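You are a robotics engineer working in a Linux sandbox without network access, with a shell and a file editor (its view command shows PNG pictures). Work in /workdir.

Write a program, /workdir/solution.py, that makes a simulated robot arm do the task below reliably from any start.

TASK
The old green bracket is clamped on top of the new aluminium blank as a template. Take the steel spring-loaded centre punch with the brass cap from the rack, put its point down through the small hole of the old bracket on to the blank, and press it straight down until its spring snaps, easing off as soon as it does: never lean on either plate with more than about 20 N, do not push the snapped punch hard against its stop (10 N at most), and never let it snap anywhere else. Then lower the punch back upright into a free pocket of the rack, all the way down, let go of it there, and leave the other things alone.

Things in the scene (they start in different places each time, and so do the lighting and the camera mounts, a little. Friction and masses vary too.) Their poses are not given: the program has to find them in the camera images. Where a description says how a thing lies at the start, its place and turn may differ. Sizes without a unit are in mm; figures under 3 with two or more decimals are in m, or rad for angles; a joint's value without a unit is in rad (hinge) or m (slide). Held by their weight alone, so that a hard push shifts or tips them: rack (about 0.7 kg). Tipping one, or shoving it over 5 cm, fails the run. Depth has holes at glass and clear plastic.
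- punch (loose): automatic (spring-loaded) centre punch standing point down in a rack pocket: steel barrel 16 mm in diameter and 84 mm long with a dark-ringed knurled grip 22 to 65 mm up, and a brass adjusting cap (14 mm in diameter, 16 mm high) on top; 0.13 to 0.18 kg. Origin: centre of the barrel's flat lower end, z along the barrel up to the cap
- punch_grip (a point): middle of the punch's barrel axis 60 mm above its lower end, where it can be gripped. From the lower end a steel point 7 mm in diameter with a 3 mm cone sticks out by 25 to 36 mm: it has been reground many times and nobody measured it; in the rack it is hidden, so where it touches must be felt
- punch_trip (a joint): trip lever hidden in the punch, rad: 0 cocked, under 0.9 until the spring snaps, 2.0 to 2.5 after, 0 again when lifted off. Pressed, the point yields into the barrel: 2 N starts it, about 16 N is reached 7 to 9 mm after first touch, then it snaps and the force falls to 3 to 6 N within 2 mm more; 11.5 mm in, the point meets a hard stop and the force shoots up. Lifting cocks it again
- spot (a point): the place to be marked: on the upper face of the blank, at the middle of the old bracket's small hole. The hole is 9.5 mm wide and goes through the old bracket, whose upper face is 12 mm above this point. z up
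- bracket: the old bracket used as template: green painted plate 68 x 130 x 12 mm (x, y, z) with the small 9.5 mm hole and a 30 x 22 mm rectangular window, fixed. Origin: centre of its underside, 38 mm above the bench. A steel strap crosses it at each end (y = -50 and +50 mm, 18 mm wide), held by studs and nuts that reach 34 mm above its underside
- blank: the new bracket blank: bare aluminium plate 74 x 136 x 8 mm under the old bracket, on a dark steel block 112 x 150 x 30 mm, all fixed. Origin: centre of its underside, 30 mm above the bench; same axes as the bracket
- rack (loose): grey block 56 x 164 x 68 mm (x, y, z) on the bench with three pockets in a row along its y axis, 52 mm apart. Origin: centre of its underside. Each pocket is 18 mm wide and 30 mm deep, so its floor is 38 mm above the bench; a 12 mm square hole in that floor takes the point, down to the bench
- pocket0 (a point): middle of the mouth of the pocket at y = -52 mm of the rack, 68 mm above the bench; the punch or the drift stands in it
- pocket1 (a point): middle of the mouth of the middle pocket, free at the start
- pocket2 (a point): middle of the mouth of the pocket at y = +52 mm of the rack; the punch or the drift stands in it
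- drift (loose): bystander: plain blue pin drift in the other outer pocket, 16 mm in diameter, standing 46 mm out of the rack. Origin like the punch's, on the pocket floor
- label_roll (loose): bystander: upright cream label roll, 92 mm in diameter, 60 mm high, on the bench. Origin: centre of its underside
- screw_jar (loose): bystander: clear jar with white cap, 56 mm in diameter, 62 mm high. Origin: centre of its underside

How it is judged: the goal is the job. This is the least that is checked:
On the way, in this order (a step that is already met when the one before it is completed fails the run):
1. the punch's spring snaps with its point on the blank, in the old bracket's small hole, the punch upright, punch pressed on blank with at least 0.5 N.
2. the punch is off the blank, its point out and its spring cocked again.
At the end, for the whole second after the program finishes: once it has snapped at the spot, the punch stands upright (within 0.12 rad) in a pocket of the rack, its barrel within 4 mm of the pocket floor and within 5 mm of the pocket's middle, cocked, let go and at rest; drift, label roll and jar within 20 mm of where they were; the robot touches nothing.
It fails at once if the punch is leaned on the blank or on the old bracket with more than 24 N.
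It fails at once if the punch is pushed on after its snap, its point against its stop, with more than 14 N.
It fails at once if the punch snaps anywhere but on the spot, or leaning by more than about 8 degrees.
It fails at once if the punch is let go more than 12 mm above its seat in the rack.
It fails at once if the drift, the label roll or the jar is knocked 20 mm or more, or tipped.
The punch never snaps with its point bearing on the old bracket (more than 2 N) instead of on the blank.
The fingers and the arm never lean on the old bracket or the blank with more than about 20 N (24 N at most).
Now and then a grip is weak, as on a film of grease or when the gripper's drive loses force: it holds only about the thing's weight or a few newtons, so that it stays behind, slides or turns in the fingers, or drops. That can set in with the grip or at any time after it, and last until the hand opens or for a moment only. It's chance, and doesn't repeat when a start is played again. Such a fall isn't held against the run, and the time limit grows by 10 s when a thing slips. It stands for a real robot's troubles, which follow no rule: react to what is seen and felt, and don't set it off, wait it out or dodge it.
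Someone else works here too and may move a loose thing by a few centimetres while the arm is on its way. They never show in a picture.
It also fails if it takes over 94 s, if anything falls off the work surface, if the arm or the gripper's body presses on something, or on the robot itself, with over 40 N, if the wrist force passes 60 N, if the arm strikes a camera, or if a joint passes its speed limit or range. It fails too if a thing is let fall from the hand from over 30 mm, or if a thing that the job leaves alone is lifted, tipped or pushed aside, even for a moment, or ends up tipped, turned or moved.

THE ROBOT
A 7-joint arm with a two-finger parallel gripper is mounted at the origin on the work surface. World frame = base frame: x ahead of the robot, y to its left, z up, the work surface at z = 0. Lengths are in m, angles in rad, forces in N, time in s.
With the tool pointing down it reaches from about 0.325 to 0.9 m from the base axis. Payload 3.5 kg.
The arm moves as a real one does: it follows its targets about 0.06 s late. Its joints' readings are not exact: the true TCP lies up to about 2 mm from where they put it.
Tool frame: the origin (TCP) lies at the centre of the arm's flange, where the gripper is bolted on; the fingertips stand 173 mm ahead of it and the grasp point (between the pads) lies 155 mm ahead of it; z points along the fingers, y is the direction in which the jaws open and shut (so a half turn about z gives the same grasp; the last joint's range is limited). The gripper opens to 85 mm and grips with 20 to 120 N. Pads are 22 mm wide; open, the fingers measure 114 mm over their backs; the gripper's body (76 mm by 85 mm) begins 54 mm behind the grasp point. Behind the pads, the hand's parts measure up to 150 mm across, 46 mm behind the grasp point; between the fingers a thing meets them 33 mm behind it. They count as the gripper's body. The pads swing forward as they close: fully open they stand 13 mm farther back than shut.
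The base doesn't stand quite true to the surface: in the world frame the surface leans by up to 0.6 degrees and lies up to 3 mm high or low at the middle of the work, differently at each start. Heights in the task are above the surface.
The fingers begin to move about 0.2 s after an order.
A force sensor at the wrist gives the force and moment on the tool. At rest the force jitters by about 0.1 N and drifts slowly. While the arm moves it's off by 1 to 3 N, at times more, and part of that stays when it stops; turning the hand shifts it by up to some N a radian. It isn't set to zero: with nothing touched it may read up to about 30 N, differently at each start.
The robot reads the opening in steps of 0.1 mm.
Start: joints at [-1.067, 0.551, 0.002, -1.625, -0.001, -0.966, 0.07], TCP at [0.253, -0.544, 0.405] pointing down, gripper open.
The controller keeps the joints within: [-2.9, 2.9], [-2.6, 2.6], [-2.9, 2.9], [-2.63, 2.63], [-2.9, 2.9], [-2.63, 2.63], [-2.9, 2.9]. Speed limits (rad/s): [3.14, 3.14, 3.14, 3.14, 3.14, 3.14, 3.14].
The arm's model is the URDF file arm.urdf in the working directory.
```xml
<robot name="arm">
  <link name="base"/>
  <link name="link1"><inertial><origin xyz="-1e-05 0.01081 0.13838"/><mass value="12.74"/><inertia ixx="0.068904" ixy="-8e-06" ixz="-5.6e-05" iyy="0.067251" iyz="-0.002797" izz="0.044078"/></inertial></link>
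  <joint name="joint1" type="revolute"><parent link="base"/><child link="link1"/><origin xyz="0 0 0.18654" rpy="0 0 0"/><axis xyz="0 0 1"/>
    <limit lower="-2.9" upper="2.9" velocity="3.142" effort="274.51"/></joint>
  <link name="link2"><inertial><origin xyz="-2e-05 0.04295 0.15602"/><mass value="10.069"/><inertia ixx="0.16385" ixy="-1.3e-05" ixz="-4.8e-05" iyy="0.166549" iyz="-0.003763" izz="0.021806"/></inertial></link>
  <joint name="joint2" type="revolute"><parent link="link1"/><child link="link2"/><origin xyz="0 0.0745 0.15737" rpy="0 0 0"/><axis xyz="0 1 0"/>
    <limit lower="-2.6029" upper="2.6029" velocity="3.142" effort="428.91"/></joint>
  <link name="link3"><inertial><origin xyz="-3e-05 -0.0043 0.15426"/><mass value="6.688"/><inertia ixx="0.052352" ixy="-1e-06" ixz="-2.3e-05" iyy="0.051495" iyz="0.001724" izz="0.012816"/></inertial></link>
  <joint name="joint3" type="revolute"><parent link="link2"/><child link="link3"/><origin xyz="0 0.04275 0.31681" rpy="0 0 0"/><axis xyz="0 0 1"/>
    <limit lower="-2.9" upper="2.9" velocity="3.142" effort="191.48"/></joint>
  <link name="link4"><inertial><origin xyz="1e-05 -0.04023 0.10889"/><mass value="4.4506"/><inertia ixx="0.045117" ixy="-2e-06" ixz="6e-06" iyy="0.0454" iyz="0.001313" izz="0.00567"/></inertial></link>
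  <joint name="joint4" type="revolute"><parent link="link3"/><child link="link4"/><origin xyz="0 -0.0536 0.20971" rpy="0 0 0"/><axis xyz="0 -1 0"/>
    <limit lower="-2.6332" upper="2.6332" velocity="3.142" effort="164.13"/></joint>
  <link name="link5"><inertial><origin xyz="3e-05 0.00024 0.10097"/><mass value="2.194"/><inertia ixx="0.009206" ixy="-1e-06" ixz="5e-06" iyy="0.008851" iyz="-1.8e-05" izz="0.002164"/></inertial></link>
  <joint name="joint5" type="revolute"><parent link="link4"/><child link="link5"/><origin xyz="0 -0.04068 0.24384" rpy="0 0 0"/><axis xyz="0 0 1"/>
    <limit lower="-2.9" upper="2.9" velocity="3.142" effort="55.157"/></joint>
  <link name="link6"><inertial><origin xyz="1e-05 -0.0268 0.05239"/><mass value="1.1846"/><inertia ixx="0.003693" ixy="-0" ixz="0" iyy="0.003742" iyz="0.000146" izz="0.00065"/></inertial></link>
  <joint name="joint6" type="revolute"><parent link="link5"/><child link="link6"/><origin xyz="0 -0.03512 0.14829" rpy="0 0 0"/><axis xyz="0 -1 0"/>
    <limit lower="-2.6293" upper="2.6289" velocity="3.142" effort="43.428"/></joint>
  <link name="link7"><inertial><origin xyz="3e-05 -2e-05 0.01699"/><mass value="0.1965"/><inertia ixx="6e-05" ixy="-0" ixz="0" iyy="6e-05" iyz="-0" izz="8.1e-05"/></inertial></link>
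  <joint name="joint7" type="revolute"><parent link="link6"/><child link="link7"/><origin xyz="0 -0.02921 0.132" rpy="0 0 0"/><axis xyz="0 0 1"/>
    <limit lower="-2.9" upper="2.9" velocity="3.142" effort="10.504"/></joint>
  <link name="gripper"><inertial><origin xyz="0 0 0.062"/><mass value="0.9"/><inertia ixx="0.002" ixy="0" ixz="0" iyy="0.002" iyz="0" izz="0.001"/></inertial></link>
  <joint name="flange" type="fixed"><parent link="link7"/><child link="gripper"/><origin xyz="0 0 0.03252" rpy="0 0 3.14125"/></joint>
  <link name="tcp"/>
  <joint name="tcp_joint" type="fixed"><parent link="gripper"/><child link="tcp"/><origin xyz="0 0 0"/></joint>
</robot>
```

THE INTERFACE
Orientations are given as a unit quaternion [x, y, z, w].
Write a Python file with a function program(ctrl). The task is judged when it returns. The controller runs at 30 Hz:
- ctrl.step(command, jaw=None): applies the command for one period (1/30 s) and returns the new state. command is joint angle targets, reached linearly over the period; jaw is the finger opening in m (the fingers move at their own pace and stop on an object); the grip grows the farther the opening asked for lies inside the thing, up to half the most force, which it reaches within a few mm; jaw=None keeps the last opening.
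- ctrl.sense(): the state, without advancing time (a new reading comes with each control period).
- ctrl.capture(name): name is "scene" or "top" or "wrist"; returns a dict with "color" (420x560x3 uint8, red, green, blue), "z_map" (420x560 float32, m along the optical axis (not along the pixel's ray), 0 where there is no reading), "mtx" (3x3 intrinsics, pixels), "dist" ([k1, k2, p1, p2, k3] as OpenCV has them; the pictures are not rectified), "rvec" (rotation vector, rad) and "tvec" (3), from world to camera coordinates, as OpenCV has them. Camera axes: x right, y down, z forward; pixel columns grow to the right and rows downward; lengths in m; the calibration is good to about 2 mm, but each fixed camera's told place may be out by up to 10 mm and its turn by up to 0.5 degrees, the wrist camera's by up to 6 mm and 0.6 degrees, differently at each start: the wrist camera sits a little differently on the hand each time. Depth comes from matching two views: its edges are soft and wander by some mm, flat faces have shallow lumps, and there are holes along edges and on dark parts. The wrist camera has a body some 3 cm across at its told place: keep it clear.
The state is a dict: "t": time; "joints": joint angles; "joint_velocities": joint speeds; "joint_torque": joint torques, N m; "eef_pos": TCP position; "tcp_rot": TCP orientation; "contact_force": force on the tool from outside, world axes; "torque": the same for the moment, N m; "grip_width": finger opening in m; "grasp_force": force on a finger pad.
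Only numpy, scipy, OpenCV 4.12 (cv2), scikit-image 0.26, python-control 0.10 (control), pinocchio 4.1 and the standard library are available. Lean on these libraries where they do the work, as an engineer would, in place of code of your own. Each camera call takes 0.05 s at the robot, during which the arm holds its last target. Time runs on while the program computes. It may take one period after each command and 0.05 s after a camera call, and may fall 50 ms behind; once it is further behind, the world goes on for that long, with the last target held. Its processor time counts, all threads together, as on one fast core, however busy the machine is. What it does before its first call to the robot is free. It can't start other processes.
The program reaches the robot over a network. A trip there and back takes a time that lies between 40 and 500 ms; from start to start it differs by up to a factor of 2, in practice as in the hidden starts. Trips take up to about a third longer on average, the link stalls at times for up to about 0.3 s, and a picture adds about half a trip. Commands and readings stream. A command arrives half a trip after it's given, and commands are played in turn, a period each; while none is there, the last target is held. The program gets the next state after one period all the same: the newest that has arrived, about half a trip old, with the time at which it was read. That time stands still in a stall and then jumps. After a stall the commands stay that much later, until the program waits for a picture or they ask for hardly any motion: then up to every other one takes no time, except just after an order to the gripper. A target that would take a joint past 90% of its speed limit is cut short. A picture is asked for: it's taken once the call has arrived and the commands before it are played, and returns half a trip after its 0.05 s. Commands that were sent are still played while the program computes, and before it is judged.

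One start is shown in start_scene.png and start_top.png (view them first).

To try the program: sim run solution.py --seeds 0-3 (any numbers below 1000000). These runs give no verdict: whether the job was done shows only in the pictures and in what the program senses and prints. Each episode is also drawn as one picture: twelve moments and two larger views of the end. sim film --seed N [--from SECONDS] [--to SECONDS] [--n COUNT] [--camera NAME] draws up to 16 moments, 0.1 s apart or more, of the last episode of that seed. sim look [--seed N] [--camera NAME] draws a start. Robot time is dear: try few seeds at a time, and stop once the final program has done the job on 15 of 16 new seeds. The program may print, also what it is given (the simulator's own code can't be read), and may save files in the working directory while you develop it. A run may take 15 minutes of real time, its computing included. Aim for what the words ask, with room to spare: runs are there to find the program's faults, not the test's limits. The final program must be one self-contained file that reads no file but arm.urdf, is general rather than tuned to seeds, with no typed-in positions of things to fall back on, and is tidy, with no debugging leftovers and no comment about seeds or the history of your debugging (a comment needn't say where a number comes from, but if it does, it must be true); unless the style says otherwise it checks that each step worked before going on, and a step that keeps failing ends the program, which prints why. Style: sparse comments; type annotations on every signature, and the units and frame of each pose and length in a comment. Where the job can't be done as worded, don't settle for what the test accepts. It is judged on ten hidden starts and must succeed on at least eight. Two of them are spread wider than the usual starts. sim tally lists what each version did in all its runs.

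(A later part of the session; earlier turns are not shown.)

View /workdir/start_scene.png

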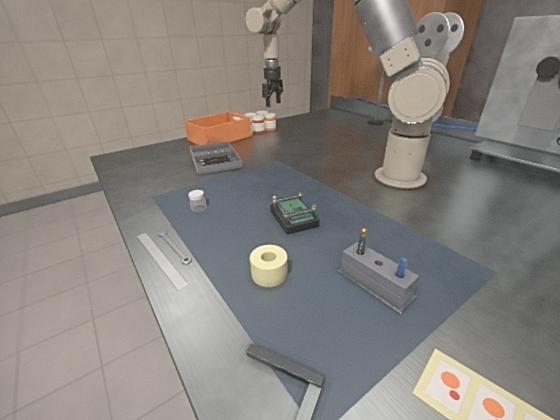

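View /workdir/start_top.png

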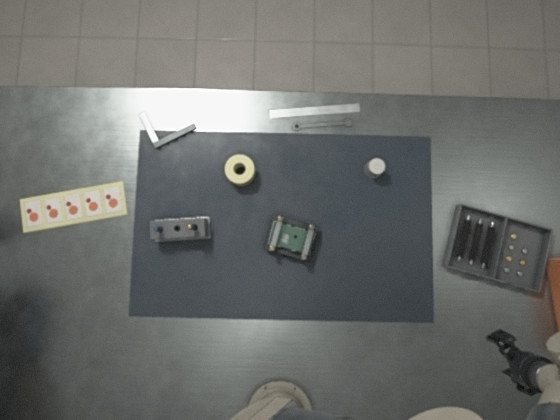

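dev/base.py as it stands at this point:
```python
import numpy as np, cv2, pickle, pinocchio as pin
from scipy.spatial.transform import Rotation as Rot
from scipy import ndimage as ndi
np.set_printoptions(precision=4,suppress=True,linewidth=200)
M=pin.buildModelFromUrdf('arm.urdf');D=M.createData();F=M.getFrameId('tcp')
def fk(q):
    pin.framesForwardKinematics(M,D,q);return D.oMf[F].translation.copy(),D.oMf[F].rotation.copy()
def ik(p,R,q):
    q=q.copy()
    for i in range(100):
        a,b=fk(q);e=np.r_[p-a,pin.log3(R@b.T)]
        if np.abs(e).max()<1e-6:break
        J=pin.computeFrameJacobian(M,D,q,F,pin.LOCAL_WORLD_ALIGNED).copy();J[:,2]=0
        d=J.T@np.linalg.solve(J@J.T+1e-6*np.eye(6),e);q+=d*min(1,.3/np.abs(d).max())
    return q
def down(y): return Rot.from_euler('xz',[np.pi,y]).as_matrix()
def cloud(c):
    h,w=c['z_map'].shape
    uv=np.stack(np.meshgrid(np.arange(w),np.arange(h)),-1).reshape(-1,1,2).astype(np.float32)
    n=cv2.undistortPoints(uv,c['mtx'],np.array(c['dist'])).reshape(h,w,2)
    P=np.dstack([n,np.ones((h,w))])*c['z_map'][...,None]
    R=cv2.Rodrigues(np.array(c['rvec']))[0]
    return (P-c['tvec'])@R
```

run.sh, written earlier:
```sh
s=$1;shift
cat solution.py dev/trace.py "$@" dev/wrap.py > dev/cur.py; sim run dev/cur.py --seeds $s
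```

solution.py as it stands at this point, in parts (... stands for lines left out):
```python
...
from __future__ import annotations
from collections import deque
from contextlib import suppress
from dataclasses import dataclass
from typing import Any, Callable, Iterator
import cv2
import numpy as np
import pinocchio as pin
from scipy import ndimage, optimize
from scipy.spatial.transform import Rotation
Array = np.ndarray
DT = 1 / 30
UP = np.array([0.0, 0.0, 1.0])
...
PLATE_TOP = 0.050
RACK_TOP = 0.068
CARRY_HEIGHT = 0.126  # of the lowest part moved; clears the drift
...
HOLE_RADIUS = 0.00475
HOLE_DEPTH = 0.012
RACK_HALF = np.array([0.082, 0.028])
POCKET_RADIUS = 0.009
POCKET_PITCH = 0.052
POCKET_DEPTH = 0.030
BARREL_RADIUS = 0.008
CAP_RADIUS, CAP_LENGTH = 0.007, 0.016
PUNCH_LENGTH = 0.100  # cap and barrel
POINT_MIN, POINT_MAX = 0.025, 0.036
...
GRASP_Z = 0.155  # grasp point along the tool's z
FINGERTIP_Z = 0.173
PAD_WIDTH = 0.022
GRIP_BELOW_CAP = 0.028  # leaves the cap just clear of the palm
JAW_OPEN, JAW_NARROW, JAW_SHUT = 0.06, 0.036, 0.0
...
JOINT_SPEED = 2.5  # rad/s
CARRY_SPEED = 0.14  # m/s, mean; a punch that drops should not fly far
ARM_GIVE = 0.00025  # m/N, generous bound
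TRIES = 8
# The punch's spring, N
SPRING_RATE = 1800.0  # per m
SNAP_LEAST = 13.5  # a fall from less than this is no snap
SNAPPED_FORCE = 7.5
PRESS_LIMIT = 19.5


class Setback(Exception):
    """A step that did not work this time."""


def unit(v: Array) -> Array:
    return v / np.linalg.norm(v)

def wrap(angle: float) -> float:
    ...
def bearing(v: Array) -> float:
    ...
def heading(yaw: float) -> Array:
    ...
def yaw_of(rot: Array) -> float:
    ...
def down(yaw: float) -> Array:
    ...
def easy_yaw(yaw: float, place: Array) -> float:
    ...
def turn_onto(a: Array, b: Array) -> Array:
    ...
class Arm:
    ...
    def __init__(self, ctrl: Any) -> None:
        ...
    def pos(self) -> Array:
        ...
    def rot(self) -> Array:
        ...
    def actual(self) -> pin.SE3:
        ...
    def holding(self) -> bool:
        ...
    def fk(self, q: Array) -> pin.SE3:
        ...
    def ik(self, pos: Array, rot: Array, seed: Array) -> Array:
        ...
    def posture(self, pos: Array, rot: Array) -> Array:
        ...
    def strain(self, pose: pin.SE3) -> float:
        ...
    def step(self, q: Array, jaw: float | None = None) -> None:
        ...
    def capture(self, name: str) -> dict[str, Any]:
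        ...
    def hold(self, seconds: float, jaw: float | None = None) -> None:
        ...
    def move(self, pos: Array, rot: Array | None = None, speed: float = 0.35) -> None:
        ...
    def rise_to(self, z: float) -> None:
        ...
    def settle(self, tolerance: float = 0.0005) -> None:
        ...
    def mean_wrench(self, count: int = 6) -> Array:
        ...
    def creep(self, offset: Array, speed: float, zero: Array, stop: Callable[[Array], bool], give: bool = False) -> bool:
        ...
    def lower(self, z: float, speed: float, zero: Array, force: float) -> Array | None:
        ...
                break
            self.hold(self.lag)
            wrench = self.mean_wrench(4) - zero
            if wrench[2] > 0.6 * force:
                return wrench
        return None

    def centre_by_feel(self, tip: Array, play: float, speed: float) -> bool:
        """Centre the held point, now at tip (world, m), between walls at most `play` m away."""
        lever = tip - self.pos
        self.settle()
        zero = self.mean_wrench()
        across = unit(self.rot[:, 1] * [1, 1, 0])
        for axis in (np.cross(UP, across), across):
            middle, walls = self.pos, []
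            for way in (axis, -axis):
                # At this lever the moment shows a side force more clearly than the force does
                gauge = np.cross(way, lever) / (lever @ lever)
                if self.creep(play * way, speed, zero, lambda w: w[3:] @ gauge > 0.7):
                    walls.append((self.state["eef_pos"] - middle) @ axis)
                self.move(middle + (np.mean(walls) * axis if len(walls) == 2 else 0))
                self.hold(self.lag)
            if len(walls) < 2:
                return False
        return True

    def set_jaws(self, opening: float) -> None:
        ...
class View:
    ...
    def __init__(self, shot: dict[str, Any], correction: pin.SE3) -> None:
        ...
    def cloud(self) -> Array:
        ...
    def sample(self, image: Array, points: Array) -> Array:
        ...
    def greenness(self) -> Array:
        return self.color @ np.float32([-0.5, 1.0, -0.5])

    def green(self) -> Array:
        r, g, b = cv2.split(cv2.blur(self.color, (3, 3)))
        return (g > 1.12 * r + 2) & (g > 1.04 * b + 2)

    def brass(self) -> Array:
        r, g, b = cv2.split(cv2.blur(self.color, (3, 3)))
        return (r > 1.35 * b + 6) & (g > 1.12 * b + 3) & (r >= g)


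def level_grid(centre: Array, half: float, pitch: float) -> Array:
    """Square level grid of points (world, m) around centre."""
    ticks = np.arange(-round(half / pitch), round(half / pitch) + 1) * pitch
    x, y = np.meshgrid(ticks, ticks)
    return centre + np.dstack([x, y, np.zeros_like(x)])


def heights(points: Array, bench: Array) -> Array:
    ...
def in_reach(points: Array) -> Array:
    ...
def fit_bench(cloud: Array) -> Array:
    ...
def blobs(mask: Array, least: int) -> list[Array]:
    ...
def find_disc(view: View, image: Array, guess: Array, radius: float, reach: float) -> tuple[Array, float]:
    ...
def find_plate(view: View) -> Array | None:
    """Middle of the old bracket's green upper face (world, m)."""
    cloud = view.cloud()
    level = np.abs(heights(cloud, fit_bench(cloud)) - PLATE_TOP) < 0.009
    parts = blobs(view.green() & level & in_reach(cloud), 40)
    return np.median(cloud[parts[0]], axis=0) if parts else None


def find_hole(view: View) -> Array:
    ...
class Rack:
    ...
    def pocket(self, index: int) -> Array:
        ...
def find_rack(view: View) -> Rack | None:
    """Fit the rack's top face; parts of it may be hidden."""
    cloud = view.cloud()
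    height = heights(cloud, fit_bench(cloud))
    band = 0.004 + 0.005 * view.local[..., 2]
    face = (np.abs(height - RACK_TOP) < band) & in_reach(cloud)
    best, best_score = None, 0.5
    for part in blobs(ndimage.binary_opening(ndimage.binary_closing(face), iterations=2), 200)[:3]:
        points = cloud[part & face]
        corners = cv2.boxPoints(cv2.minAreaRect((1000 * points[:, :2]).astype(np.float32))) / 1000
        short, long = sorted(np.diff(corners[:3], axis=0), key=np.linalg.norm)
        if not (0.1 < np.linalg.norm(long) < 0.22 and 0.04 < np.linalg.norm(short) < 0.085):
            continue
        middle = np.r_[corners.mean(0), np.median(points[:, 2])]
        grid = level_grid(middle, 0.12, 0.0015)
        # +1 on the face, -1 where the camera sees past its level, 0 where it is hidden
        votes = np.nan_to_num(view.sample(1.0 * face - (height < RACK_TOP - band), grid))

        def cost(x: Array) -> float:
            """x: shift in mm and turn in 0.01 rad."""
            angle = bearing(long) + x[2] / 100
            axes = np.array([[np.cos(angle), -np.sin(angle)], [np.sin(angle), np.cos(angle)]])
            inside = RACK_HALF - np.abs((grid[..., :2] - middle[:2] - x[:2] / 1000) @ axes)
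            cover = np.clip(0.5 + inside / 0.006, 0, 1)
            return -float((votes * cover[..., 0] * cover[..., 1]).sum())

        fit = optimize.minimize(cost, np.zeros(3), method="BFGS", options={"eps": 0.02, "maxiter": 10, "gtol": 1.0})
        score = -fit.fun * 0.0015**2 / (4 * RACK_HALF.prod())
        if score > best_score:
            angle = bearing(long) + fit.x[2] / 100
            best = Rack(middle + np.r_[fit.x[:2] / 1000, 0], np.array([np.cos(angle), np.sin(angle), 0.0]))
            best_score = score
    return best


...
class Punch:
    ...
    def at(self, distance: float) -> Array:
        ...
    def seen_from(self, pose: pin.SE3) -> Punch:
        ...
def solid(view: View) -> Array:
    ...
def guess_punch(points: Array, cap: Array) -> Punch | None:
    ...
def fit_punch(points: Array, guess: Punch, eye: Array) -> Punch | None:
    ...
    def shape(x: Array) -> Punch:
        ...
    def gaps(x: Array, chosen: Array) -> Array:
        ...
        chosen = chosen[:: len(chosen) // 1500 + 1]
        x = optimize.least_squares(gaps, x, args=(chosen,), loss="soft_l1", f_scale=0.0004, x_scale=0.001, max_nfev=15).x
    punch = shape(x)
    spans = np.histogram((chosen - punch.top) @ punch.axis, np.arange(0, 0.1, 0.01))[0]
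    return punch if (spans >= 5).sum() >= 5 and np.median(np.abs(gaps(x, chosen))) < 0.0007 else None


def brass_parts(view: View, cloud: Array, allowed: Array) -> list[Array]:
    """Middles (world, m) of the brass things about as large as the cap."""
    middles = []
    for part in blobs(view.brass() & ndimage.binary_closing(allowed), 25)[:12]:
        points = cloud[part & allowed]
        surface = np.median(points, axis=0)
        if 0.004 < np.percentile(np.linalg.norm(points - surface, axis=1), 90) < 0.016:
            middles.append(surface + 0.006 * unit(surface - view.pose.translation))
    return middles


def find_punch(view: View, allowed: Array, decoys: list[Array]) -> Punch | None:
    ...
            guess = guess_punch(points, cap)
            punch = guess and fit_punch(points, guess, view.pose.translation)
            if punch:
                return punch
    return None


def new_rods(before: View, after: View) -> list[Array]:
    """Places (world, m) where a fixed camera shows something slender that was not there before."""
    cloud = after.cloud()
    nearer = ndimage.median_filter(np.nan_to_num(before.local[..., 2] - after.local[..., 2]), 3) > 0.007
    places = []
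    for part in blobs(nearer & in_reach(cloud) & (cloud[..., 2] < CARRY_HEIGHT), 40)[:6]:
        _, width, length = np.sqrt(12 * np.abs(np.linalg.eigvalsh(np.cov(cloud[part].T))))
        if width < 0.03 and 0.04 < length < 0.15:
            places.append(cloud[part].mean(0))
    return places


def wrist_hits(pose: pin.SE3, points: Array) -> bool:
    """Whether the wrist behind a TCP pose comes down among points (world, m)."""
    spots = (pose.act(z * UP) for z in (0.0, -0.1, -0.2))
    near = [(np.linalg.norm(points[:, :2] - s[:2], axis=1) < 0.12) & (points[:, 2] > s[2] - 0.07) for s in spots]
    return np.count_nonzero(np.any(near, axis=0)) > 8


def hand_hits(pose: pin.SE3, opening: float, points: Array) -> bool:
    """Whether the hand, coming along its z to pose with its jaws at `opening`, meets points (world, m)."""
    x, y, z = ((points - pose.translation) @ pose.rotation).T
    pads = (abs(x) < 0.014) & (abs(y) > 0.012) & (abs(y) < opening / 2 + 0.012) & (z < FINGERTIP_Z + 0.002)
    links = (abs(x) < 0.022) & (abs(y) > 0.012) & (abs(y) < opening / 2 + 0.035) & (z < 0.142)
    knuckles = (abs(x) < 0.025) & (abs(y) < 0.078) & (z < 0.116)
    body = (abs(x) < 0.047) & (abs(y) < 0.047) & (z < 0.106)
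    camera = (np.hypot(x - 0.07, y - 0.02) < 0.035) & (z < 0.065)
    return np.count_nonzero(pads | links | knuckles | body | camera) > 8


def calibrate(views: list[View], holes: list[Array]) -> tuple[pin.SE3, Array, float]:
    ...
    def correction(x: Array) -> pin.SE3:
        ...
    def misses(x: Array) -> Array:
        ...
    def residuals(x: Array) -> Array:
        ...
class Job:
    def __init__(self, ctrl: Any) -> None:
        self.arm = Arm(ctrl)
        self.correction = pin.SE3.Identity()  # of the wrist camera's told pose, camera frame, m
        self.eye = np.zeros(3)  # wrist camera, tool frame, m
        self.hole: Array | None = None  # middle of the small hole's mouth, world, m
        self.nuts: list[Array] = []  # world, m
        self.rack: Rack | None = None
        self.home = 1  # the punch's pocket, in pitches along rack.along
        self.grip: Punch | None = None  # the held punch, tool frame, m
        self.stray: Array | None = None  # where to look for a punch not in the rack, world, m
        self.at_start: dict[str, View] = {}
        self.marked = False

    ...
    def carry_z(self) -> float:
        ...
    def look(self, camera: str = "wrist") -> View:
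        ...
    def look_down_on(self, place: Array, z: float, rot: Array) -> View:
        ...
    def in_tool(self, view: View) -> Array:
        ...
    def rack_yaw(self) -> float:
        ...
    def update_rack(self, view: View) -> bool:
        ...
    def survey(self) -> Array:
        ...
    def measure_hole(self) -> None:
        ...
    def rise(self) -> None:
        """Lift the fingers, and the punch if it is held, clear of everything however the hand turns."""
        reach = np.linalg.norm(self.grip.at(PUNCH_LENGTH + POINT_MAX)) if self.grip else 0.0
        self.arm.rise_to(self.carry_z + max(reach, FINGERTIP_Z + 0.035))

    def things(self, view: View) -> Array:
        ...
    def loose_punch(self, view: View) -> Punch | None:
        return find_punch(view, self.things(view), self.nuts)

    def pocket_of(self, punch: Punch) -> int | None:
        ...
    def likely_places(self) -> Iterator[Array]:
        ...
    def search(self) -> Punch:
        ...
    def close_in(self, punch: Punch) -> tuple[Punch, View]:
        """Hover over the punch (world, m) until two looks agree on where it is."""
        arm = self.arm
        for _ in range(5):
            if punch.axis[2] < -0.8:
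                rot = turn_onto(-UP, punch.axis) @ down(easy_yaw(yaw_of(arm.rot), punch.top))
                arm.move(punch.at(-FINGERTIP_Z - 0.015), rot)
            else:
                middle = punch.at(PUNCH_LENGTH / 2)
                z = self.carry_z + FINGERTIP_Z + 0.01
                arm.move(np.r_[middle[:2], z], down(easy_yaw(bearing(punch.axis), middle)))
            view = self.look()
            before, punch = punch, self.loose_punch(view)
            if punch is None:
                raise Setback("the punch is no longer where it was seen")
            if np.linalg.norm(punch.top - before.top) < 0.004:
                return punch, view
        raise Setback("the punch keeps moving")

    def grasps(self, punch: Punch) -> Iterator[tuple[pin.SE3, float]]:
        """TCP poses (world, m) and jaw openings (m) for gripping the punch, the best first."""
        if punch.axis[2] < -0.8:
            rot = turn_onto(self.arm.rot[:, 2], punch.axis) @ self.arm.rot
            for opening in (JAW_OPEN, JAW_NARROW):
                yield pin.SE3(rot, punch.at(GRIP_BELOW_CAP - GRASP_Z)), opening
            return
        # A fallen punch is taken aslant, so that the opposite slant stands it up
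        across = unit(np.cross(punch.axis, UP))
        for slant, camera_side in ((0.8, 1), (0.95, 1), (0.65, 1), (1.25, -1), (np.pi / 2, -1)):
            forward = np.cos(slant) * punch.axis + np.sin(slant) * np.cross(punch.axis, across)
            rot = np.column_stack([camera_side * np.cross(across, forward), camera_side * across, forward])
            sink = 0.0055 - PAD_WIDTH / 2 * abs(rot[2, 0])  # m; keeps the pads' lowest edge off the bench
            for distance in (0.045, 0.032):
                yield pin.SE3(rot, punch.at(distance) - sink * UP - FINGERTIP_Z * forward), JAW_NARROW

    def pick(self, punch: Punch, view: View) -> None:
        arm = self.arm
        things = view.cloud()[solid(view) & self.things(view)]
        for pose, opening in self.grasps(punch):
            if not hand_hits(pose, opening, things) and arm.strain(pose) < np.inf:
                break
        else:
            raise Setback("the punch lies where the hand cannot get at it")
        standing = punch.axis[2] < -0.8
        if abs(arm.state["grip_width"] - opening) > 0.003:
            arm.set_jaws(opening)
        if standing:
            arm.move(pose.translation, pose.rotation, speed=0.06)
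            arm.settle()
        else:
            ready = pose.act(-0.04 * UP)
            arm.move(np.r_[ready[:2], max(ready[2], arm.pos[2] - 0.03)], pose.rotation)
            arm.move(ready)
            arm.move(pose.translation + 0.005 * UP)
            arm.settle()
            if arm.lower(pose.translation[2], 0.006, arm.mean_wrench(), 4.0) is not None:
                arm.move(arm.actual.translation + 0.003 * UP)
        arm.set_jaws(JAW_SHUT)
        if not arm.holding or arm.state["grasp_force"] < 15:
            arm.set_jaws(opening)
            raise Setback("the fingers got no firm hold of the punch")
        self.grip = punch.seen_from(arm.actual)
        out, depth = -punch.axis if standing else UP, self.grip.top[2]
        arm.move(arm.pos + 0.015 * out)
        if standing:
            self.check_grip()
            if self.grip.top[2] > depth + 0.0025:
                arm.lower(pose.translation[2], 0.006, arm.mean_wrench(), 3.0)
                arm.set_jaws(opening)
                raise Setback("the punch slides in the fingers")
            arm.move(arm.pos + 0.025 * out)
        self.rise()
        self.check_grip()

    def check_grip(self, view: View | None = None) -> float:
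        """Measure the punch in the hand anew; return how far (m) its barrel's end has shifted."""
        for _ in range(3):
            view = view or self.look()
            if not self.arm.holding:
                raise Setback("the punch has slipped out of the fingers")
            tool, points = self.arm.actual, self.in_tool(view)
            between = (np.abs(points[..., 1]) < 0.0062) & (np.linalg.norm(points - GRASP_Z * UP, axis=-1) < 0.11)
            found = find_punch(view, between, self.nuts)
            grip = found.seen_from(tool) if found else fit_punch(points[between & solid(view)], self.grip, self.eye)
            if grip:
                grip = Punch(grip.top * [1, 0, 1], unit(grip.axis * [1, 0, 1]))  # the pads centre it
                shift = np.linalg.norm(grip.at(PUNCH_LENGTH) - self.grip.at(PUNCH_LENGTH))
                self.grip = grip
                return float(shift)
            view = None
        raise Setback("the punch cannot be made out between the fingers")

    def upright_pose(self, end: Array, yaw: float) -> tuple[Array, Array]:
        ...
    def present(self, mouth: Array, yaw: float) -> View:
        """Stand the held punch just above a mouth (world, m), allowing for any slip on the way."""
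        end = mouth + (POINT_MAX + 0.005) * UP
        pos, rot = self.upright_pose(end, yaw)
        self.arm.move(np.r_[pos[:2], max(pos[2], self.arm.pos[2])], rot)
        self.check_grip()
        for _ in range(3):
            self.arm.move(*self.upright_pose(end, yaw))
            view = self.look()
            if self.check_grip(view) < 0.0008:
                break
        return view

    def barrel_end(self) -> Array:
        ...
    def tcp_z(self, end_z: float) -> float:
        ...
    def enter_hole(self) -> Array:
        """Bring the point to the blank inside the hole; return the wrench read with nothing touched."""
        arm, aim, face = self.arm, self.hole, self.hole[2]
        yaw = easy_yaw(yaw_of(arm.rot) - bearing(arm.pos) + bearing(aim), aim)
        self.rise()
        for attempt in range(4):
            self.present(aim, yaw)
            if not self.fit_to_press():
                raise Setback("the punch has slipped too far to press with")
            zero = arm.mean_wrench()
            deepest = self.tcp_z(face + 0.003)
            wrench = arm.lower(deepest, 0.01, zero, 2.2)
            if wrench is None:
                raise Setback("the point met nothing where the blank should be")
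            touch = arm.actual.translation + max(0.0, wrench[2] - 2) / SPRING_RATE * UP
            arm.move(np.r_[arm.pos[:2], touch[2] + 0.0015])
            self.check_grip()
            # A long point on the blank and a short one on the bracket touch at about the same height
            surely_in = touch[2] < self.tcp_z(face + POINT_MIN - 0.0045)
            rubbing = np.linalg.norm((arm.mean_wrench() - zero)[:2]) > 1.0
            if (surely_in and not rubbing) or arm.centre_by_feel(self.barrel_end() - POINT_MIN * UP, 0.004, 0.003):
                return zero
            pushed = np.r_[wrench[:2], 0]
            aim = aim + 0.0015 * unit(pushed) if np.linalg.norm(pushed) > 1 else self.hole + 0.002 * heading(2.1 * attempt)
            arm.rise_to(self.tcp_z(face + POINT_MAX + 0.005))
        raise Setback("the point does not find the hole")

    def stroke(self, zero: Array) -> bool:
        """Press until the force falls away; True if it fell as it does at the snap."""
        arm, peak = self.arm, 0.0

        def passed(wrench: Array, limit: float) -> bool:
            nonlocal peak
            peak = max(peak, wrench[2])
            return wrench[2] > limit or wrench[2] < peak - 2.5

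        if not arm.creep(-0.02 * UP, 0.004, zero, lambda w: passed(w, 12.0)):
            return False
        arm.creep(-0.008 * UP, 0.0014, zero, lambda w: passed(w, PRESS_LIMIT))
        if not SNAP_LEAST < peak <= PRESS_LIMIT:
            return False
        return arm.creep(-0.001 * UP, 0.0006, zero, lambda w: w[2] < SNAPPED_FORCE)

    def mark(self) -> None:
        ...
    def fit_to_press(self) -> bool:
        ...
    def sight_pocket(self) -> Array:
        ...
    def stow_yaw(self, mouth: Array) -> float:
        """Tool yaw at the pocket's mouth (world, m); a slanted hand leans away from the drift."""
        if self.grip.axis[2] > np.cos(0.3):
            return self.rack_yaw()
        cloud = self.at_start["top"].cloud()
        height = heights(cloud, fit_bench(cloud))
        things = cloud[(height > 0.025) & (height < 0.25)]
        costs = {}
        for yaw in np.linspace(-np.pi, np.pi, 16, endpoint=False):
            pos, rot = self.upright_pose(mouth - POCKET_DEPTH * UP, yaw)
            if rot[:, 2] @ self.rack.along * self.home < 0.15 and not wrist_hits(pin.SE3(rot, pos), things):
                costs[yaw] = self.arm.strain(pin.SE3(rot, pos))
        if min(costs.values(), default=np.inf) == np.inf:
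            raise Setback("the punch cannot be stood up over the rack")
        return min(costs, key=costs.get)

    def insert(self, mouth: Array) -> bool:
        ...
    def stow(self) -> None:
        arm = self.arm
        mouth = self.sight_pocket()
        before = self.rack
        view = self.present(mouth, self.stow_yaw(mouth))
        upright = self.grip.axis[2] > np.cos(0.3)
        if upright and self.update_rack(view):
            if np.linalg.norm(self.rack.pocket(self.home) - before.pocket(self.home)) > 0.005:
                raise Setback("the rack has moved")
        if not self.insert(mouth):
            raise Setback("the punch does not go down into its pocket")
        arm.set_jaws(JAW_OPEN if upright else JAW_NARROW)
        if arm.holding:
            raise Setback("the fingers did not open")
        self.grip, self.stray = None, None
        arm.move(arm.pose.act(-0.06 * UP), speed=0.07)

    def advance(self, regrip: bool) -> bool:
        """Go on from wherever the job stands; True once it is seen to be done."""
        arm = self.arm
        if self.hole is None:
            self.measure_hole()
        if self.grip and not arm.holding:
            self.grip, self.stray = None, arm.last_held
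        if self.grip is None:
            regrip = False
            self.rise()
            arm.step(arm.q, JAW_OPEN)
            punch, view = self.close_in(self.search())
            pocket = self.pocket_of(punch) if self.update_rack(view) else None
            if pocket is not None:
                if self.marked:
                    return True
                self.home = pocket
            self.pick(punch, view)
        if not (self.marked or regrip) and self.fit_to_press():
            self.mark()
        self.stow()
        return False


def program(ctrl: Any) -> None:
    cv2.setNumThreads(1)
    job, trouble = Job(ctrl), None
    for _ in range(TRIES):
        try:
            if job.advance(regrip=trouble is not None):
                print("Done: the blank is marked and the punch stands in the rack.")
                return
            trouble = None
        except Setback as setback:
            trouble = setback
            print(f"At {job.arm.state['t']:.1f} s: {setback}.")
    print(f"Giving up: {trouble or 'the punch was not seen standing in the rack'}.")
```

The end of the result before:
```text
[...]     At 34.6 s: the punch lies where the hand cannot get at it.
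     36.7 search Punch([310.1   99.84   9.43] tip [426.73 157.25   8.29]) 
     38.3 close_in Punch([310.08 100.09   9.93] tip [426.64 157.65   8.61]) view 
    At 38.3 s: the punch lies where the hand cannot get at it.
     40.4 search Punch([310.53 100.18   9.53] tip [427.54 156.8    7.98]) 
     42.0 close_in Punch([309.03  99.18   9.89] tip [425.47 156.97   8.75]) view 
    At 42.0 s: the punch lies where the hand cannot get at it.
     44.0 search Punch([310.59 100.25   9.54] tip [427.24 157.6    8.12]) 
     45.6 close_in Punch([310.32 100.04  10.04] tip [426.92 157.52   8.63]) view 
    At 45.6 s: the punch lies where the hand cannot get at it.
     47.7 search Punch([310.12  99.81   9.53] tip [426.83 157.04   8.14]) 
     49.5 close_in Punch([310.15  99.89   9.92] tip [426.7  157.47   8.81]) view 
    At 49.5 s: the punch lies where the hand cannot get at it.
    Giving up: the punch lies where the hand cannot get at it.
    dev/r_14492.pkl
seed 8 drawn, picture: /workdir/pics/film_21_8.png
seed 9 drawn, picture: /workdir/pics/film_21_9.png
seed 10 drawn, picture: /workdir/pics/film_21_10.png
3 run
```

```bash
cd /workdir; cat > dev/t4.py <<'E'
import sys,glob,pickle,time;sys.path.insert(0,'dev');sys.path.insert(0,'.')
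from solution import *
from base import fk
np.set_printoptions(precision=2,suppress=True,linewidth=200)
for f in sorted(glob.glob('dev/r_*.pkl'))+sorted(glob.glob('dev/e1_*.pkl')):
    pics,log=pickle.load(open(f,'rb'));print(f)
    for i,c in enumerate(pics[:20]):
        if c['n']!='wrist' or i<6: continue
        v=View(c,pin.SE3.Identity());W=v.cloud();o=[]
        for p in blobs(v.brass()&(W[...,2]>.008),40)[:3]:
            r,g,b=np.median(v.color[p],0);o.append('%5d z%3.0f r%3d r/g %.2f r/b %.2f'%(p.sum(),np.nanmedian(W[p][:,2])*1e3,r,r/g,r/b))
        print(i,' | '.join(o))
    if '81211' in f: cv2.imwrite('/tmp/a.png',pics[6]['color'][...,::-1])
    print([(round(s['t'],1),round(s['grasp_force'])) for q,j,s in log if .009<s['grip_width']<.017 and s['grasp_force']<40])
E
python dev/t4.py
```

View /tmp/a.png

```text
dev/r_14492.pkl
6   329 z135 r176 r/g 1.20 r/b 1.64 |   150 z 21 r125 r/g 1.05 r/b 1.45
7   444 z135 r169 r/g 1.19 r/b 1.64 |    97 z 28 r132 r/g 1.05 r/b 1.42 |    45 z 12 r110 r/g 1.05 r/b 1.45
8  1109 z149 r124 r/g 1.22 r/b 1.75 |   133 z 16 r119 r/g 1.04 r/b 1.43 |    54 z160 r 73 r/g 1.20 r/b 1.57
9  1107 z258 r121 r/g 1.21 r/b 1.70 |    57 z270 r 71 r/g 1.18 r/b 1.58 |    44 z 18 r133 r/g 1.05 r/b 1.43
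10 
11 
13    84 z 14 r105 r/g 1.24 r/b 1.80
14   145 z 14 r120 r/g 1.21 r/b 1.71
15    65 z 13 r110 r/g 1.20 r/b 1.72
16   149 z 14 r130 r/g 1.24 r/b 1.71
17    67 z 13 r105 r/g 1.22 r/b 1.69
18   145 z 15 r133 r/g 1.23 r/b 1.85
19    64 z 13 r106 r/g 1.24 r/b 1.72
[(19.6, 9), (20.1, 0), (21.8, 0), (21.9, 0)]
dev/r_81211.pkl
6   494 z 27 r124 r/g 1.05 r/b 1.46 |   316 z137 r179 r/g 1.19 r/b 1.72
7   746 z 32 r133 r/g 1.05 r/b 1.44
8   478 z 27 r124 r/g 1.05 r/b 1.44 |   310 z137 r176 r/g 1.19 r/b 1.72
9   779 z 32 r132 r/g 1.05 r/b 1.43
10   497 z 27 r125 r/g 1.05 r/b 1.45 |   307 z137 r176 r/g 1.19 r/b 1.71
11   452 z137 r179 r/g 1.19 r/b 1.72
12  1179 z151 r116 r/g 1.17 r/b 1.68
13  1174 z260 r116 r/g 1.18 r/b 1.68 |   633 z 28 r134 r/g 1.05 r/b 1.44
14 
15   289 z 27 r118 r/g 1.04 r/b 1.48 |    61 z 67 r143 r/g 1.17 r/b 1.62
18   107 z 14 r122 r/g 1.18 r/b 1.67
19   138 z 15 r103 r/g 1.24 r/b 1.78
[(35.7, 0), (35.8, 0), (37.1, 0), (37.2, 0), (51.3, 8), (71.1, 25), (78.0, 8)]
dev/r_82253.pkl
6    94 z138 r122 r/g 1.16 r/b 1.52
7   106 z138 r129 r/g 1.16 r/b 1.52
8  1543 z151 r 90 r/g 1.14 r/b 1.61 |    64 z156 r 50 r/g 1.15 r/b 1.66
9   755 z259 r 96 r/g 1.14 r/b 1.52 |    44 z278 r110 r/g 1.15 r/b 1.45
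10 
11   131 z 17 r124 r/g 1.20 r/b 1.75
12   139 z 16 r115 r/g 1.22 r/b 1.69
13   781 z187 r111 r/g 1.17 r/b 1.56
14   808 z191 r124 r/g 1.17 r/b 1.55
16   813 z191 r127 r/g 1.17 r/b 1.55
17  3502 z 92 r202 r/g 1.51 r/b 1.94 |   981 z331 r147 r/g 1.17 r/b 1.62 |   113 z 26 r160 r/g 1.33 r/b 1.67
18  3594 z 88 r214 r/g 1.50 r/b 1.93 |   954 z204 r147 r/g 1.17 r/b 1.60 |   144 z 26 r166 r/g 1.34 r/b 1.69
19  3613 z 84 r220 r/g 1.50 r/b 1.93 |   874 z134 r145 r/g 1.16 r/b 1.56 |   165 z 27 r170 r/g 1.35 r/b 1.72
[(20.2, 0), (20.2, 0), (22.9, 0), (22.9, 0), (35.1, 1), (35.4, 31), (35.4, 5), (35.5, 5), (35.5, 4), (35.5, 4), (35.5, 4), (35.6, 4), (35.6, 4), (35.7, 4), (53.9, 29), (61.1, 0), (102.7, 0)]
dev/e1_4091.pkl
6   326 z 63 r166 r/g 1.22 r/b 1.61 |   296 z 64 r202 r/g 1.18 r/b 1.52 |   253 z 63 r168 r/g 1.23 r/b 1.63
7   263 z136 r186 r/g 1.21 r/b 1.66
8   431 z136 r182 r/g 1.21 r/b 1.67
9   407 z136 r179 r/g 1.19 r/b 1.61
10   388 z136 r146 r/g 1.22 r/b 1.70
Traceback (most recent call last):
  File "/workdir/dev/t4.py", line 14, in <module>
    print([(round(s['t'],1),round(s['grasp_force'])) for q,j,s in log if .009<s['grip_width']<.017 and s['grasp_force']<40])
                                                         ^^^^^
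ValueError: not enough values to unpack (expected 3, got 2)
```

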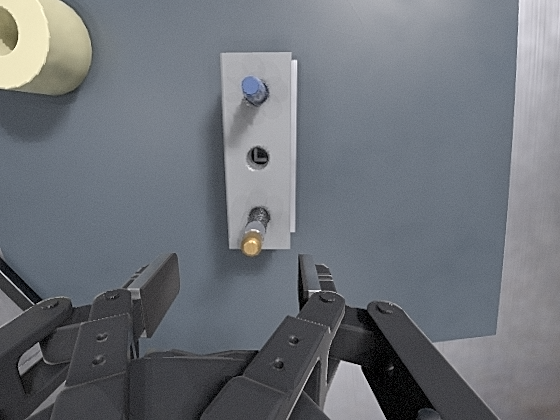

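```bash
cd /workdir; python - <<'E'
s=open('solution.py').read()
def rep(a,b):
    global s
    assert s.count(a)==1,a
    s=s.replace(a,b)
def span(a,b,n):
    global s
    i=s.index(a);j=s.index(b,i) if b else len(s);s=s[:i]+n+s[j:]
span("    def brass(self)","def level_grid",'''    def brass(self) -> list[Array]:
        """A strict mask, and a lenient one for bluish light."""
        r, g, b = cv2.split(cv2.blur(self.color, (3, 3)))
        return [(r > (1 + k) * b + 5) & (g > (1 + k / 3) * b + 3) & (r >= g) for k in (0.35, 0.17)]


''')
span("def brass_parts(","def new_rods",'''def knobs(view: View, masks: list[Array], allowed: Array) -> Iterator[Array]:
    """Middles (world, m) of the masks' parts that are about as large as the cap."""
    cloud, closed = view.cloud(), ndimage.binary_closing(allowed)
    for mask in masks:
        for part in blobs(mask & closed, 25)[:8]:
            points = cloud[part & allowed]
            if len(points) > 10:
                surface = np.median(points, axis=0)
                if 0.004 < np.percentile(np.linalg.norm(points - surface, axis=1), 90) < 0.016:
                    yield surface + 0.006 * unit(surface - view.pose.translation)


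def find_punches(view: View, caps: list[Array], allowed: Array, decoys: list[Array]) -> Iterator[Punch]:
    """Punch shapes (world, m) among the allowed pixels, their cap in one of the masks but at no decoy."""
    allowed = allowed & solid(view)
    points = view.cloud()[allowed]
    for cap in knobs(view, caps, allowed):
        if all(np.linalg.norm(cap - decoy) > 0.011 for decoy in decoys):
            guess = guess_punch(points, cap)
            if punch := guess and fit_punch(points, guess, view.pose.translation):
                yield punch


def stands_out(view: View, punch: Punch) -> bool:
    """Whether the camera sees past both sides of the barrel (world, m)."""
    side = 0.013 * unit(np.cross(punch.axis, punch.top - view.pose.translation))
    beside = np.array([[punch.at(d) + side, punch.at(d) - side] for d in np.linspace(0.01, 0.06, 10)])
    beyond = view.sample(view.local[..., 2], beside) - (beside - view.pose.translation) @ view.pose.rotation[:, 2]
    return np.count_nonzero(beyond > 0.002) > 2 * np.count_nonzero(beyond <= 0.002) + 2


''')
rep("""            cloud = view.cloud()
            self.nuts += brass_parts(view, cloud, solid(view) & (np.linalg.norm(cloud - hole, axis=-1) < 0.11))
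""","""            offset = view.cloud() - hole
            on_straps = (np.linalg.norm(offset, axis=-1) < 0.11) & (np.abs(offset[..., 2] - 0.015) < 0.012)
            self.nuts += knobs(view, view.brass(), solid(view) & on_straps)
""")
rep("        return find_punch(view, self.things(view), self.nuts)\n",'''        seated_top = self.rack.centre[2] - POCKET_DEPTH + PUNCH_LENGTH
        tall = np.abs(view.cloud()[..., 2] - seated_top) < 0.012
        shapes = find_punches(view, view.brass() + [tall], self.things(view), self.nuts)
        return next((punch for punch in shapes if stands_out(view, punch)), None)
'''.replace('''        seated_top = self.rack.centre[2] - POCKET_DEPTH + PUNCH_LENGTH
        tall = np.abs(view.cloud()[..., 2] - seated_top) < 0.012
''','''        cloud = view.cloud()
        tall = np.abs(heights(cloud, fit_bench(cloud)) - (RACK_TOP - POCKET_DEPTH + PUNCH_LENGTH)) < 0.014
'''))
rep("found = find_punch(view, between, self.nuts)","found = next(find_punches(view, view.brass(), between, self.nuts), None)")
rep("(1.25, -1), (np.pi / 2, -1))","(1.25, -1), (np.pi / 2, -1), (1.15, 1), (1.35, 1))")
rep("for distance in (0.045, 0.032)","for distance in (0.038, 0.046, 0.03)")
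rep('''"""Whether the wrist behind a TCP pose comes down''','''"""Whether the wrist or the camera at a TCP pose comes down''')
rep("    return np.count_nonzero(np.any(near","""    camera = pose.act(eye)
    near.append((np.linalg.norm(points[:, :2] - camera[:2], axis=1) < 0.05) & (points[:, 2] > camera[2] - 0.03))
    return np.count_nonzero(np.any(near""")
rep("def wrist_hits(pose: pin.SE3, points","def wrist_hits(pose: pin.SE3, eye: Array, points")
rep("wrist_hits(pin.SE3(rot, pos), things)","wrist_hits(pin.SE3(rot, pos), self.eye, things)")
rep("or the camera at a TCP pose comes","or the camera (at eye, tool frame) of a TCP pose comes")
rep("def hand_hits(pose: pin.SE3, opening: float, points","def hand_hits(pose: pin.SE3, opening: float, eye: Array, points")
rep("(np.hypot(x - 0.07, y - 0.02) < 0.035) & (z < 0.065)","(np.hypot(x - eye[0], y - eye[1]) < 0.035) & (z < eye[2] + 0.035)  # eye: tool frame, m")
rep("hand_hits(pose, opening, things)","hand_hits(pose, opening, self.eye, things)")
# feel
rep("def centre_by_feel(self, tip: Array, play: float, speed: float)","def centre_by_feel(self, tip: Array, play: float, speed: float, axes: int = 2)")
rep("for axis in (np.cross(UP, across), across):","for axis in (np.cross(UP, across), across)[:axes]:")
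span("            if (surely_in and not","                return zero","""            tip = self.barrel_end() - POINT_MIN * UP
            if (surely_in and not rubbing) or arm.centre_by_feel(tip, 0.004, 0.003, 2 if rubbing or attempt else 1):
""")
span("            self.arm.move(*self.upright_pose(end, yaw))","                break","""            self.arm.move(*self.upright_pose(end, yaw))
            view = self.look()
            self.check_grip(view)
            if np.linalg.norm((self.barrel_end() - end)[:2]) < 0.0007:
""")
rep("-0.02 * UP, 0.004,","-0.02 * UP, 0.005,")
rep("FINGERTIP_Z + 0.035))","FINGERTIP_Z + 0.02))")
rep("        self.at_start: dict","        self.placed: Punch | None = None  # the punch as it was just let go, world, m\n        self.at_start: dict")
rep("        self.grip, self.stray = None, None\n","        self.placed, self.grip, self.stray = Punch(mouth + (PUNCH_LENGTH - POCKET_DEPTH) * UP, -UP), None, None\n")
rep("            punch, view = self.close_in(self.search())","            expected, self.placed = self.placed, None\n            punch, view = self.close_in(expected or self.search())")
rep("down(easy_yaw(yaw_of(arm.rot), punch.top))","down(easy_yaw(self.rack_yaw(), punch.top))")
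span("def program(",None,'''def program(ctrl: Any) -> None:
    cv2.setNumThreads(1)
    job, trouble, troubles = Job(ctrl), "", []
    for _ in range(ROUNDS):
        try:
            if job.advance(regrip=bool(trouble)):
                print("Done: the blank is marked and the punch stands in the rack.")
                return
            trouble = ""
        except Setback as setback:
            trouble = str(setback)
            troubles.append(trouble)
            print(f"At {job.arm.state['t']:.1f} s: {trouble}.")
            if troubles.count(trouble) == TRIES:
                break
    print(f"Giving up: {trouble or 'the punch was not seen standing in the rack'}.")
''')
rep("TRIES = 8\n","")
rep("PRESS_LIMIT = 19.5\n","PRESS_LIMIT = 19.5\n\nROUNDS, TRIES = 9, 3\n")
open('solution.py','w').write(s)
E
sh dev/run.sh 8-10 dev/iA.py dev/inj.py > dev/o.txt; grep -vE 'check_grip 0\.' dev/o.txt
```

```bash
cd /workdir; echo "WHEN,DELAY,DUR,OPEN='stroke',0.8,99,0.0158" > dev/iB.py
sh dev/run.sh 11 dev/iB.py dev/inj.py > dev/o.txt; cat dev/o.txt
cat > dev/iC.py <<'E'

_m=Job.measure_hole
def _mh(self):
    _m(self);self.hole=self.hole+[.002,.002,0]
Job.measure_hole=_mh
_s=Job.sight_pocket
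Job.sight_pocket=lambda self:_s(self)+[.002,-.001,0]
E
sh dev/run.sh 12 dev/iC.py | grep -vE 'check_grip 0\.'
```

```text
seed 8: ran (33.53 s, 1.48 s of it while the program computed)
  peaks (forces smoothed over 0.04 s; joint_speed as a share of its limit): {'wrist_N': 4.92, 'joint_speed': 0.74}
  printed:
    cal [ 1.36 -0.52  1.51] [ 0.48 -3.34 -6.2 ] [498.57 -83.64  48.46] 0.29
      8.2 measure_hole None 0.18
     11.0 search Punch([551.93 264.98 135.66] tip [550.75 263.66   5.68]) 
     12.2 close_in Punch([552.12 264.66 135.79] tip [549.91 264.15   5.81]) view 
     12.2 pocket_of 1 [551.21 264.16  65.72]
     17.0 pick None 
    INJECT 17.924999999999997
    At 20.0 s: the punch has slipped out of the fingers.
     22.3 search Punch([551.3  124.72   4.71] tip [447.5   46.48   6.21]) 
     24.5 close_in Punch([554.69 128.35   5.4 ] tip [451.19  49.69   6.27]) view 
    At 24.5 s: the punch lies where the hand cannot get at it.
     26.5 search Punch([551.14 125.71   5.14] tip [447.85  46.77   5.46]) 
     28.8 close_in Punch([555.77 129.54   5.15] tip [452.62  50.43   6.53]) view 
    At 28.8 s: the punch lies where the hand cannot get at it.
     30.6 search Punch([553.41 127.33   4.69] tip [450.16  48.35   5.63]) 
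     32.0 close_in Punch([554.6  128.83   5.36] tip [451.42  49.76   6.36]) view 
    At 32.0 s: the punch lies where the hand cannot get at it.
    Giving up: the punch lies where the hand cannot get at it.
    dev/r_81211.pkl
seed 9: stopped at 104.01 s: out of time (104.01 s, 1.97 s of it while the program computed)
  peaks (forces smoothed over 0.04 s; joint_speed as a share of its limit): {'wrist_N': 14.73, 'joint_speed': 0.74}
  printed:
    cal [-2.93 -0.09  1.99] [-7.43 -1.82  0.99] [ 466.25 -244.55   50.55] 0.16
      8.4 measure_hole None 0.18
     11.6 search Punch([421.35 267.21 136.89] tip [420.94 263.88   6.93]) 
     12.7 close_in Punch([421.61 267.   136.93] tip [420.85 264.75   6.96]) view 
     12.7 pocket_of -1 [421.22 266.06  66.91]
     15.9 check_grip 14.59 Punch([  0.46   0.   141.84] tip [ -0.9    0.   271.83])
    At 19.4 s: the punch slides in the fingers.
     21.7 search Punch([421.55 266.55 136.66] tip [422.46 264.91   6.67]) 
     23.2 close_in Punch([421.65 266.94 136.89] tip [420.47 264.58   6.92]) view 
     23.2 pocket_of -1 [421.08 265.85  66.92]
     26.3 check_grip 1.11 Punch([ -0.08   0.   126.85] tip [ -1.28   0.   256.85])
     28.3 pick None 
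    INJECT 29.224999999999998
    At 32.4 s: the punch has slipped out of the fingers.
     36.8 search Punch([240.42 257.16   7.81] tip [144.02 169.95   9.38]) 
     40.9 close_in Punch([240.91 257.53   8.41] tip [145.36 169.38   9.27]) view 
     49.5 pick None 
     51.7 sight_pocket [420.9  266.    66.87] [421.62 264.92  66.87]
     62.8 lower [-0.21  1.25  7.38] 
     63.4 insert True [ -0.1    0.31 -30.12]
     64.8 stow None 
     68.0 close_in Punch([421.34 266.73 136.91] tip [420.03 264.6    6.93]) view 
     68.0 pocket_of -1 [421.14 265.75  66.9 ]
     73.2 pick None 
     81.3 lower [-0.65  0.63  5.78] 
     85.4 centre_by_feel True [-0.03  0.   -0.  ]
     85.4 enter_hole [ -8.75  -6.12 -13.31] [ 0.01  0.02 22.75]
     90.3 stroke True [-0.1   0.   12.63]
     97.7 sight_pocket [420.46 265.91  66.77] [421.36 264.47  66.77]
    dev/r_82253.pkl
seed 10: ran (43.43 s, 1.38 s of it while the program computed)
  peaks (forces smoothed over 0.04 s; joint_speed as a share of its limit): {'wrist_N': 29.33, 'joint_speed': 0.75}
  printed:
    cal [ 2.34 -1.96 -2.23] [-1.31  4.34  2.12] [ 609.76 -312.27   47.63] 0.29
      8.8 measure_hole None 0.18
     12.0 search Punch([581.26  23.42 137.2 ] tip [578.68  24.11   7.23]) 
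     13.2 close_in Punch([581.4   23.58 137.33] tip [579.13  24.2    7.35]) view 
     13.2 pocket_of 1 [580.63  24.25  67.4 ]
     18.2 pick None 
    INJECT 19.15
    At 21.3 s: the punch has slipped out of the fingers.
     25.4 search Punch([274.74  -7.24   9.63] tip [369.44  81.82   8.36]) 
     26.9 close_in Punch([273.5   -5.35   9.91] tip [370.2   81.53   8.71]) view 
     36.3 check_grip 1.36 Punch([ 37.16   0.   167.15] tip [-92.84   0.   167.01])
     36.3 pick None 
     40.4 sight_pocket [579.58  25.05  67.17] [579.94  25.41  67.17]
    At 40.4 s: the punch cannot be stood up over the rack.
     41.1 sight_pocket [579.61  25.07  67.16] [579.97  25.07  67.16]
    At 41.1 s: the punch cannot be stood up over the rack.
     41.9 sight_pocket [579.6   25.17  67.17] [579.96  24.99  67.17]
    At 41.9 s: the punch cannot be stood up over the rack.
    Giving up: the punch cannot be stood up over the rack.
    dev/r_14492.pkl
seed 8 drawn, picture: /workdir/pics/film_24_8.png
seed 9 drawn, picture: /workdir/pics/film_24_9.png
seed 10 drawn, picture: /workdir/pics/film_24_10.png
3 run
```

```text
seed 11: stopped at 94.01 s: out of time (94.01 s, 1.91 s of it while the program computed)
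  peaks (forces smoothed over 0.04 s; joint_speed as a share of its limit): {'wrist_N': 14.9, 'joint_speed': 0.74}
  printed:
    cal [-1.72 -2.48 -3.22] [ 0.72 -8.21 -3.66] [ 392.73 -193.75   47.39] 0.50
      8.6 measure_hole None 0.18
     11.3 search Punch([374.22 195.04 133.89] tip [376.99 194.08   3.92]) 
     12.4 close_in Punch([374.66 194.59 133.89] tip [374.94 195.69   3.9 ]) view 
     12.4 pocket_of -1 [374.64 194.24  63.66]
     15.5 check_grip 0.80 Punch([  0.01  -0.   127.16] tip [ -1.11  -0.   257.15])
     17.5 check_grip 0.19 Punch([ -0.04  -0.   127.24] tip [ -0.87  -0.   257.24])
     17.5 pick None 
     20.6 check_grip 0.15 Punch([  0.07  -0.   127.22] tip [ -0.71  -0.   257.22])
     22.0 check_grip 0.22 Punch([  0.24  -0.   127.2 ] tip [ -1.04  -0.   257.2 ])
     25.1 lower [-0.1   0.24  5.72] 
     25.9 check_grip 0.08 Punch([  0.15  -0.   127.22] tip [ -1.11   0.   257.22])
     26.1 enter_hole [-10.89   8.08 -10.23] [-0.28 -0.08 19.96]
    INJECT 26.95
     35.3 stroke False [-0.11 -0.   18.07]
     36.8 check_grip 9.81 Punch([  0.29  -0.   117.41] tip [ -0.89  -0.   247.41])
     45.1 stroke False [-0.14 -0.   22.97]
     46.9 check_grip 4.96 Punch([  0.86  -0.   112.48] tip [ -1.57  -0.   242.46])
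     51.2 stroke False [-0.12 -0.   20.  ]
     52.8 check_grip 0.12 Punch([  0.8    0.   112.51] tip [ -1.7    0.   242.48])
    At 52.8 s: the spring did not snap.
     56.6 check_grip 0.06 Punch([  0.84  -0.   112.5 ] tip [ -1.79  -0.   242.48])
     56.6 sight_pocket [373.54 193.84  63.61] [374.62 195.28  63.61]
     57.9 check_grip 0.15 Punch([  0.93  -0.   112.59] tip [ -1.66  -0.   242.56])
     59.1 check_grip 0.10 Punch([  0.92  -0.   112.55] tip [ -1.53  -0.   242.53])
     66.2 lower [-1.52  0.44 12.32] 
     66.8 check_grip 0.08 Punch([  0.9   -0.   112.47] tip [ -1.52  -0.   242.45])
     66.8 insert True [  0.48   0.44 -29.62]
     68.3 stow None 
     69.5 close_in Punch([373.6  194.37 133.8 ] tip [373.49 194.93   3.8 ]) view 
     69.5 pocket_of -1 [374.22 194.19  63.69]
     72.6 check_grip 0.43 Punch([ -0.05  -0.   127.16] tip [ -0.5   -0.   257.16])
     74.6 check_grip 0.12 Punch([ -0.05  -0.   127.17] tip [ -0.66  -0.   257.17])
     74.6 pick None 
     77.8 check_grip 0.24 Punch([ -0.11  -0.   127.2 ] tip [ -0.33  -0.   257.2 ])
     79.1 check_grip 0.19 Punch([  0.15  -0.   127.25] tip [ -0.65  -0.   257.24])
     82.3 lower [-0.45  0.64  7.54] 
     83.2 check_grip 0.03 Punch([ -0.07  -0.   127.27] tip [ -0.56  -0.   257.27])
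     83.4 enter_hole [-10.83   7.95 -10.04] [-0.16 -0.04 19.98]
     88.2 stroke True [-0.02 -0.   12.36]
     89.5 check_grip 0.06 Punch([ -0.11  -0.   127.24] tip [ -0.61  -0.   257.24])
     93.7 check_grip 0.12 Punch([  0.01  -0.   127.14] tip [ -0.74   0.   257.13])
     93.7 sight_pocket [372.12 193.89  63.58] [373.02 195.51  63.58]
    dev/r_19254.pkl
seed 11 drawn, picture: /workdir/pics/film_25_11.png
1 run
seed 12: ran (61.83 s, 1.38 s of it while the program computed)
  peaks (forces smoothed over 0.04 s; joint_speed as a share of its limit): {'wrist_N': 14.95, 'joint_speed': 0.75}
  printed:
    cal [-1.29  1.96  5.09] [ 0.49  5.44 -2.13] [428.46 -48.8   48.96] 0.29
      8.8 measure_hole None 0.18
     11.0 search Punch([415.92 189.55 135.61] tip [416.23 189.94   5.61]) 
     12.1 close_in Punch([415.54 189.53 135.67] tip [417.7  189.56   5.68]) view 
     12.1 pocket_of -1 [416.02 189.38  65.27]
     17.3 pick None 
     23.3 lower [-2.2  -1.2   6.15] 
     28.0 centre_by_feel True [0.   0.24 0.  ]
     28.0 enter_hole [ 6.65 19.63 -6.61] [-0.76 -1.23 25.18]
     32.8 stroke True [-0.11 -0.   12.35]
     37.8 sight_pocket [416.35 188.33  65.  ] [416.71 190.67  65.  ]
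     44.1 lower [-1.95  0.81 13.17] 
     52.7 centre_by_feel True [ 1.59 -1.32  0.01]
     57.7 lower [-1.73  0.74 11.61] 
     58.2 insert True [ -0.63   1.97 -28.94]
     59.7 stow None 
     60.3 close_in Punch([416.78 189.73 135.66] tip [418.5  189.54   5.67]) view 
     60.3 pocket_of -1 [416.99 189.51  65.29]
    Done: the blank is marked and the punch stands in the rack.
    dev/r_28893.pkl
seed 12 drawn, picture: /workdir/pics/film_26_12.png
1 run
```

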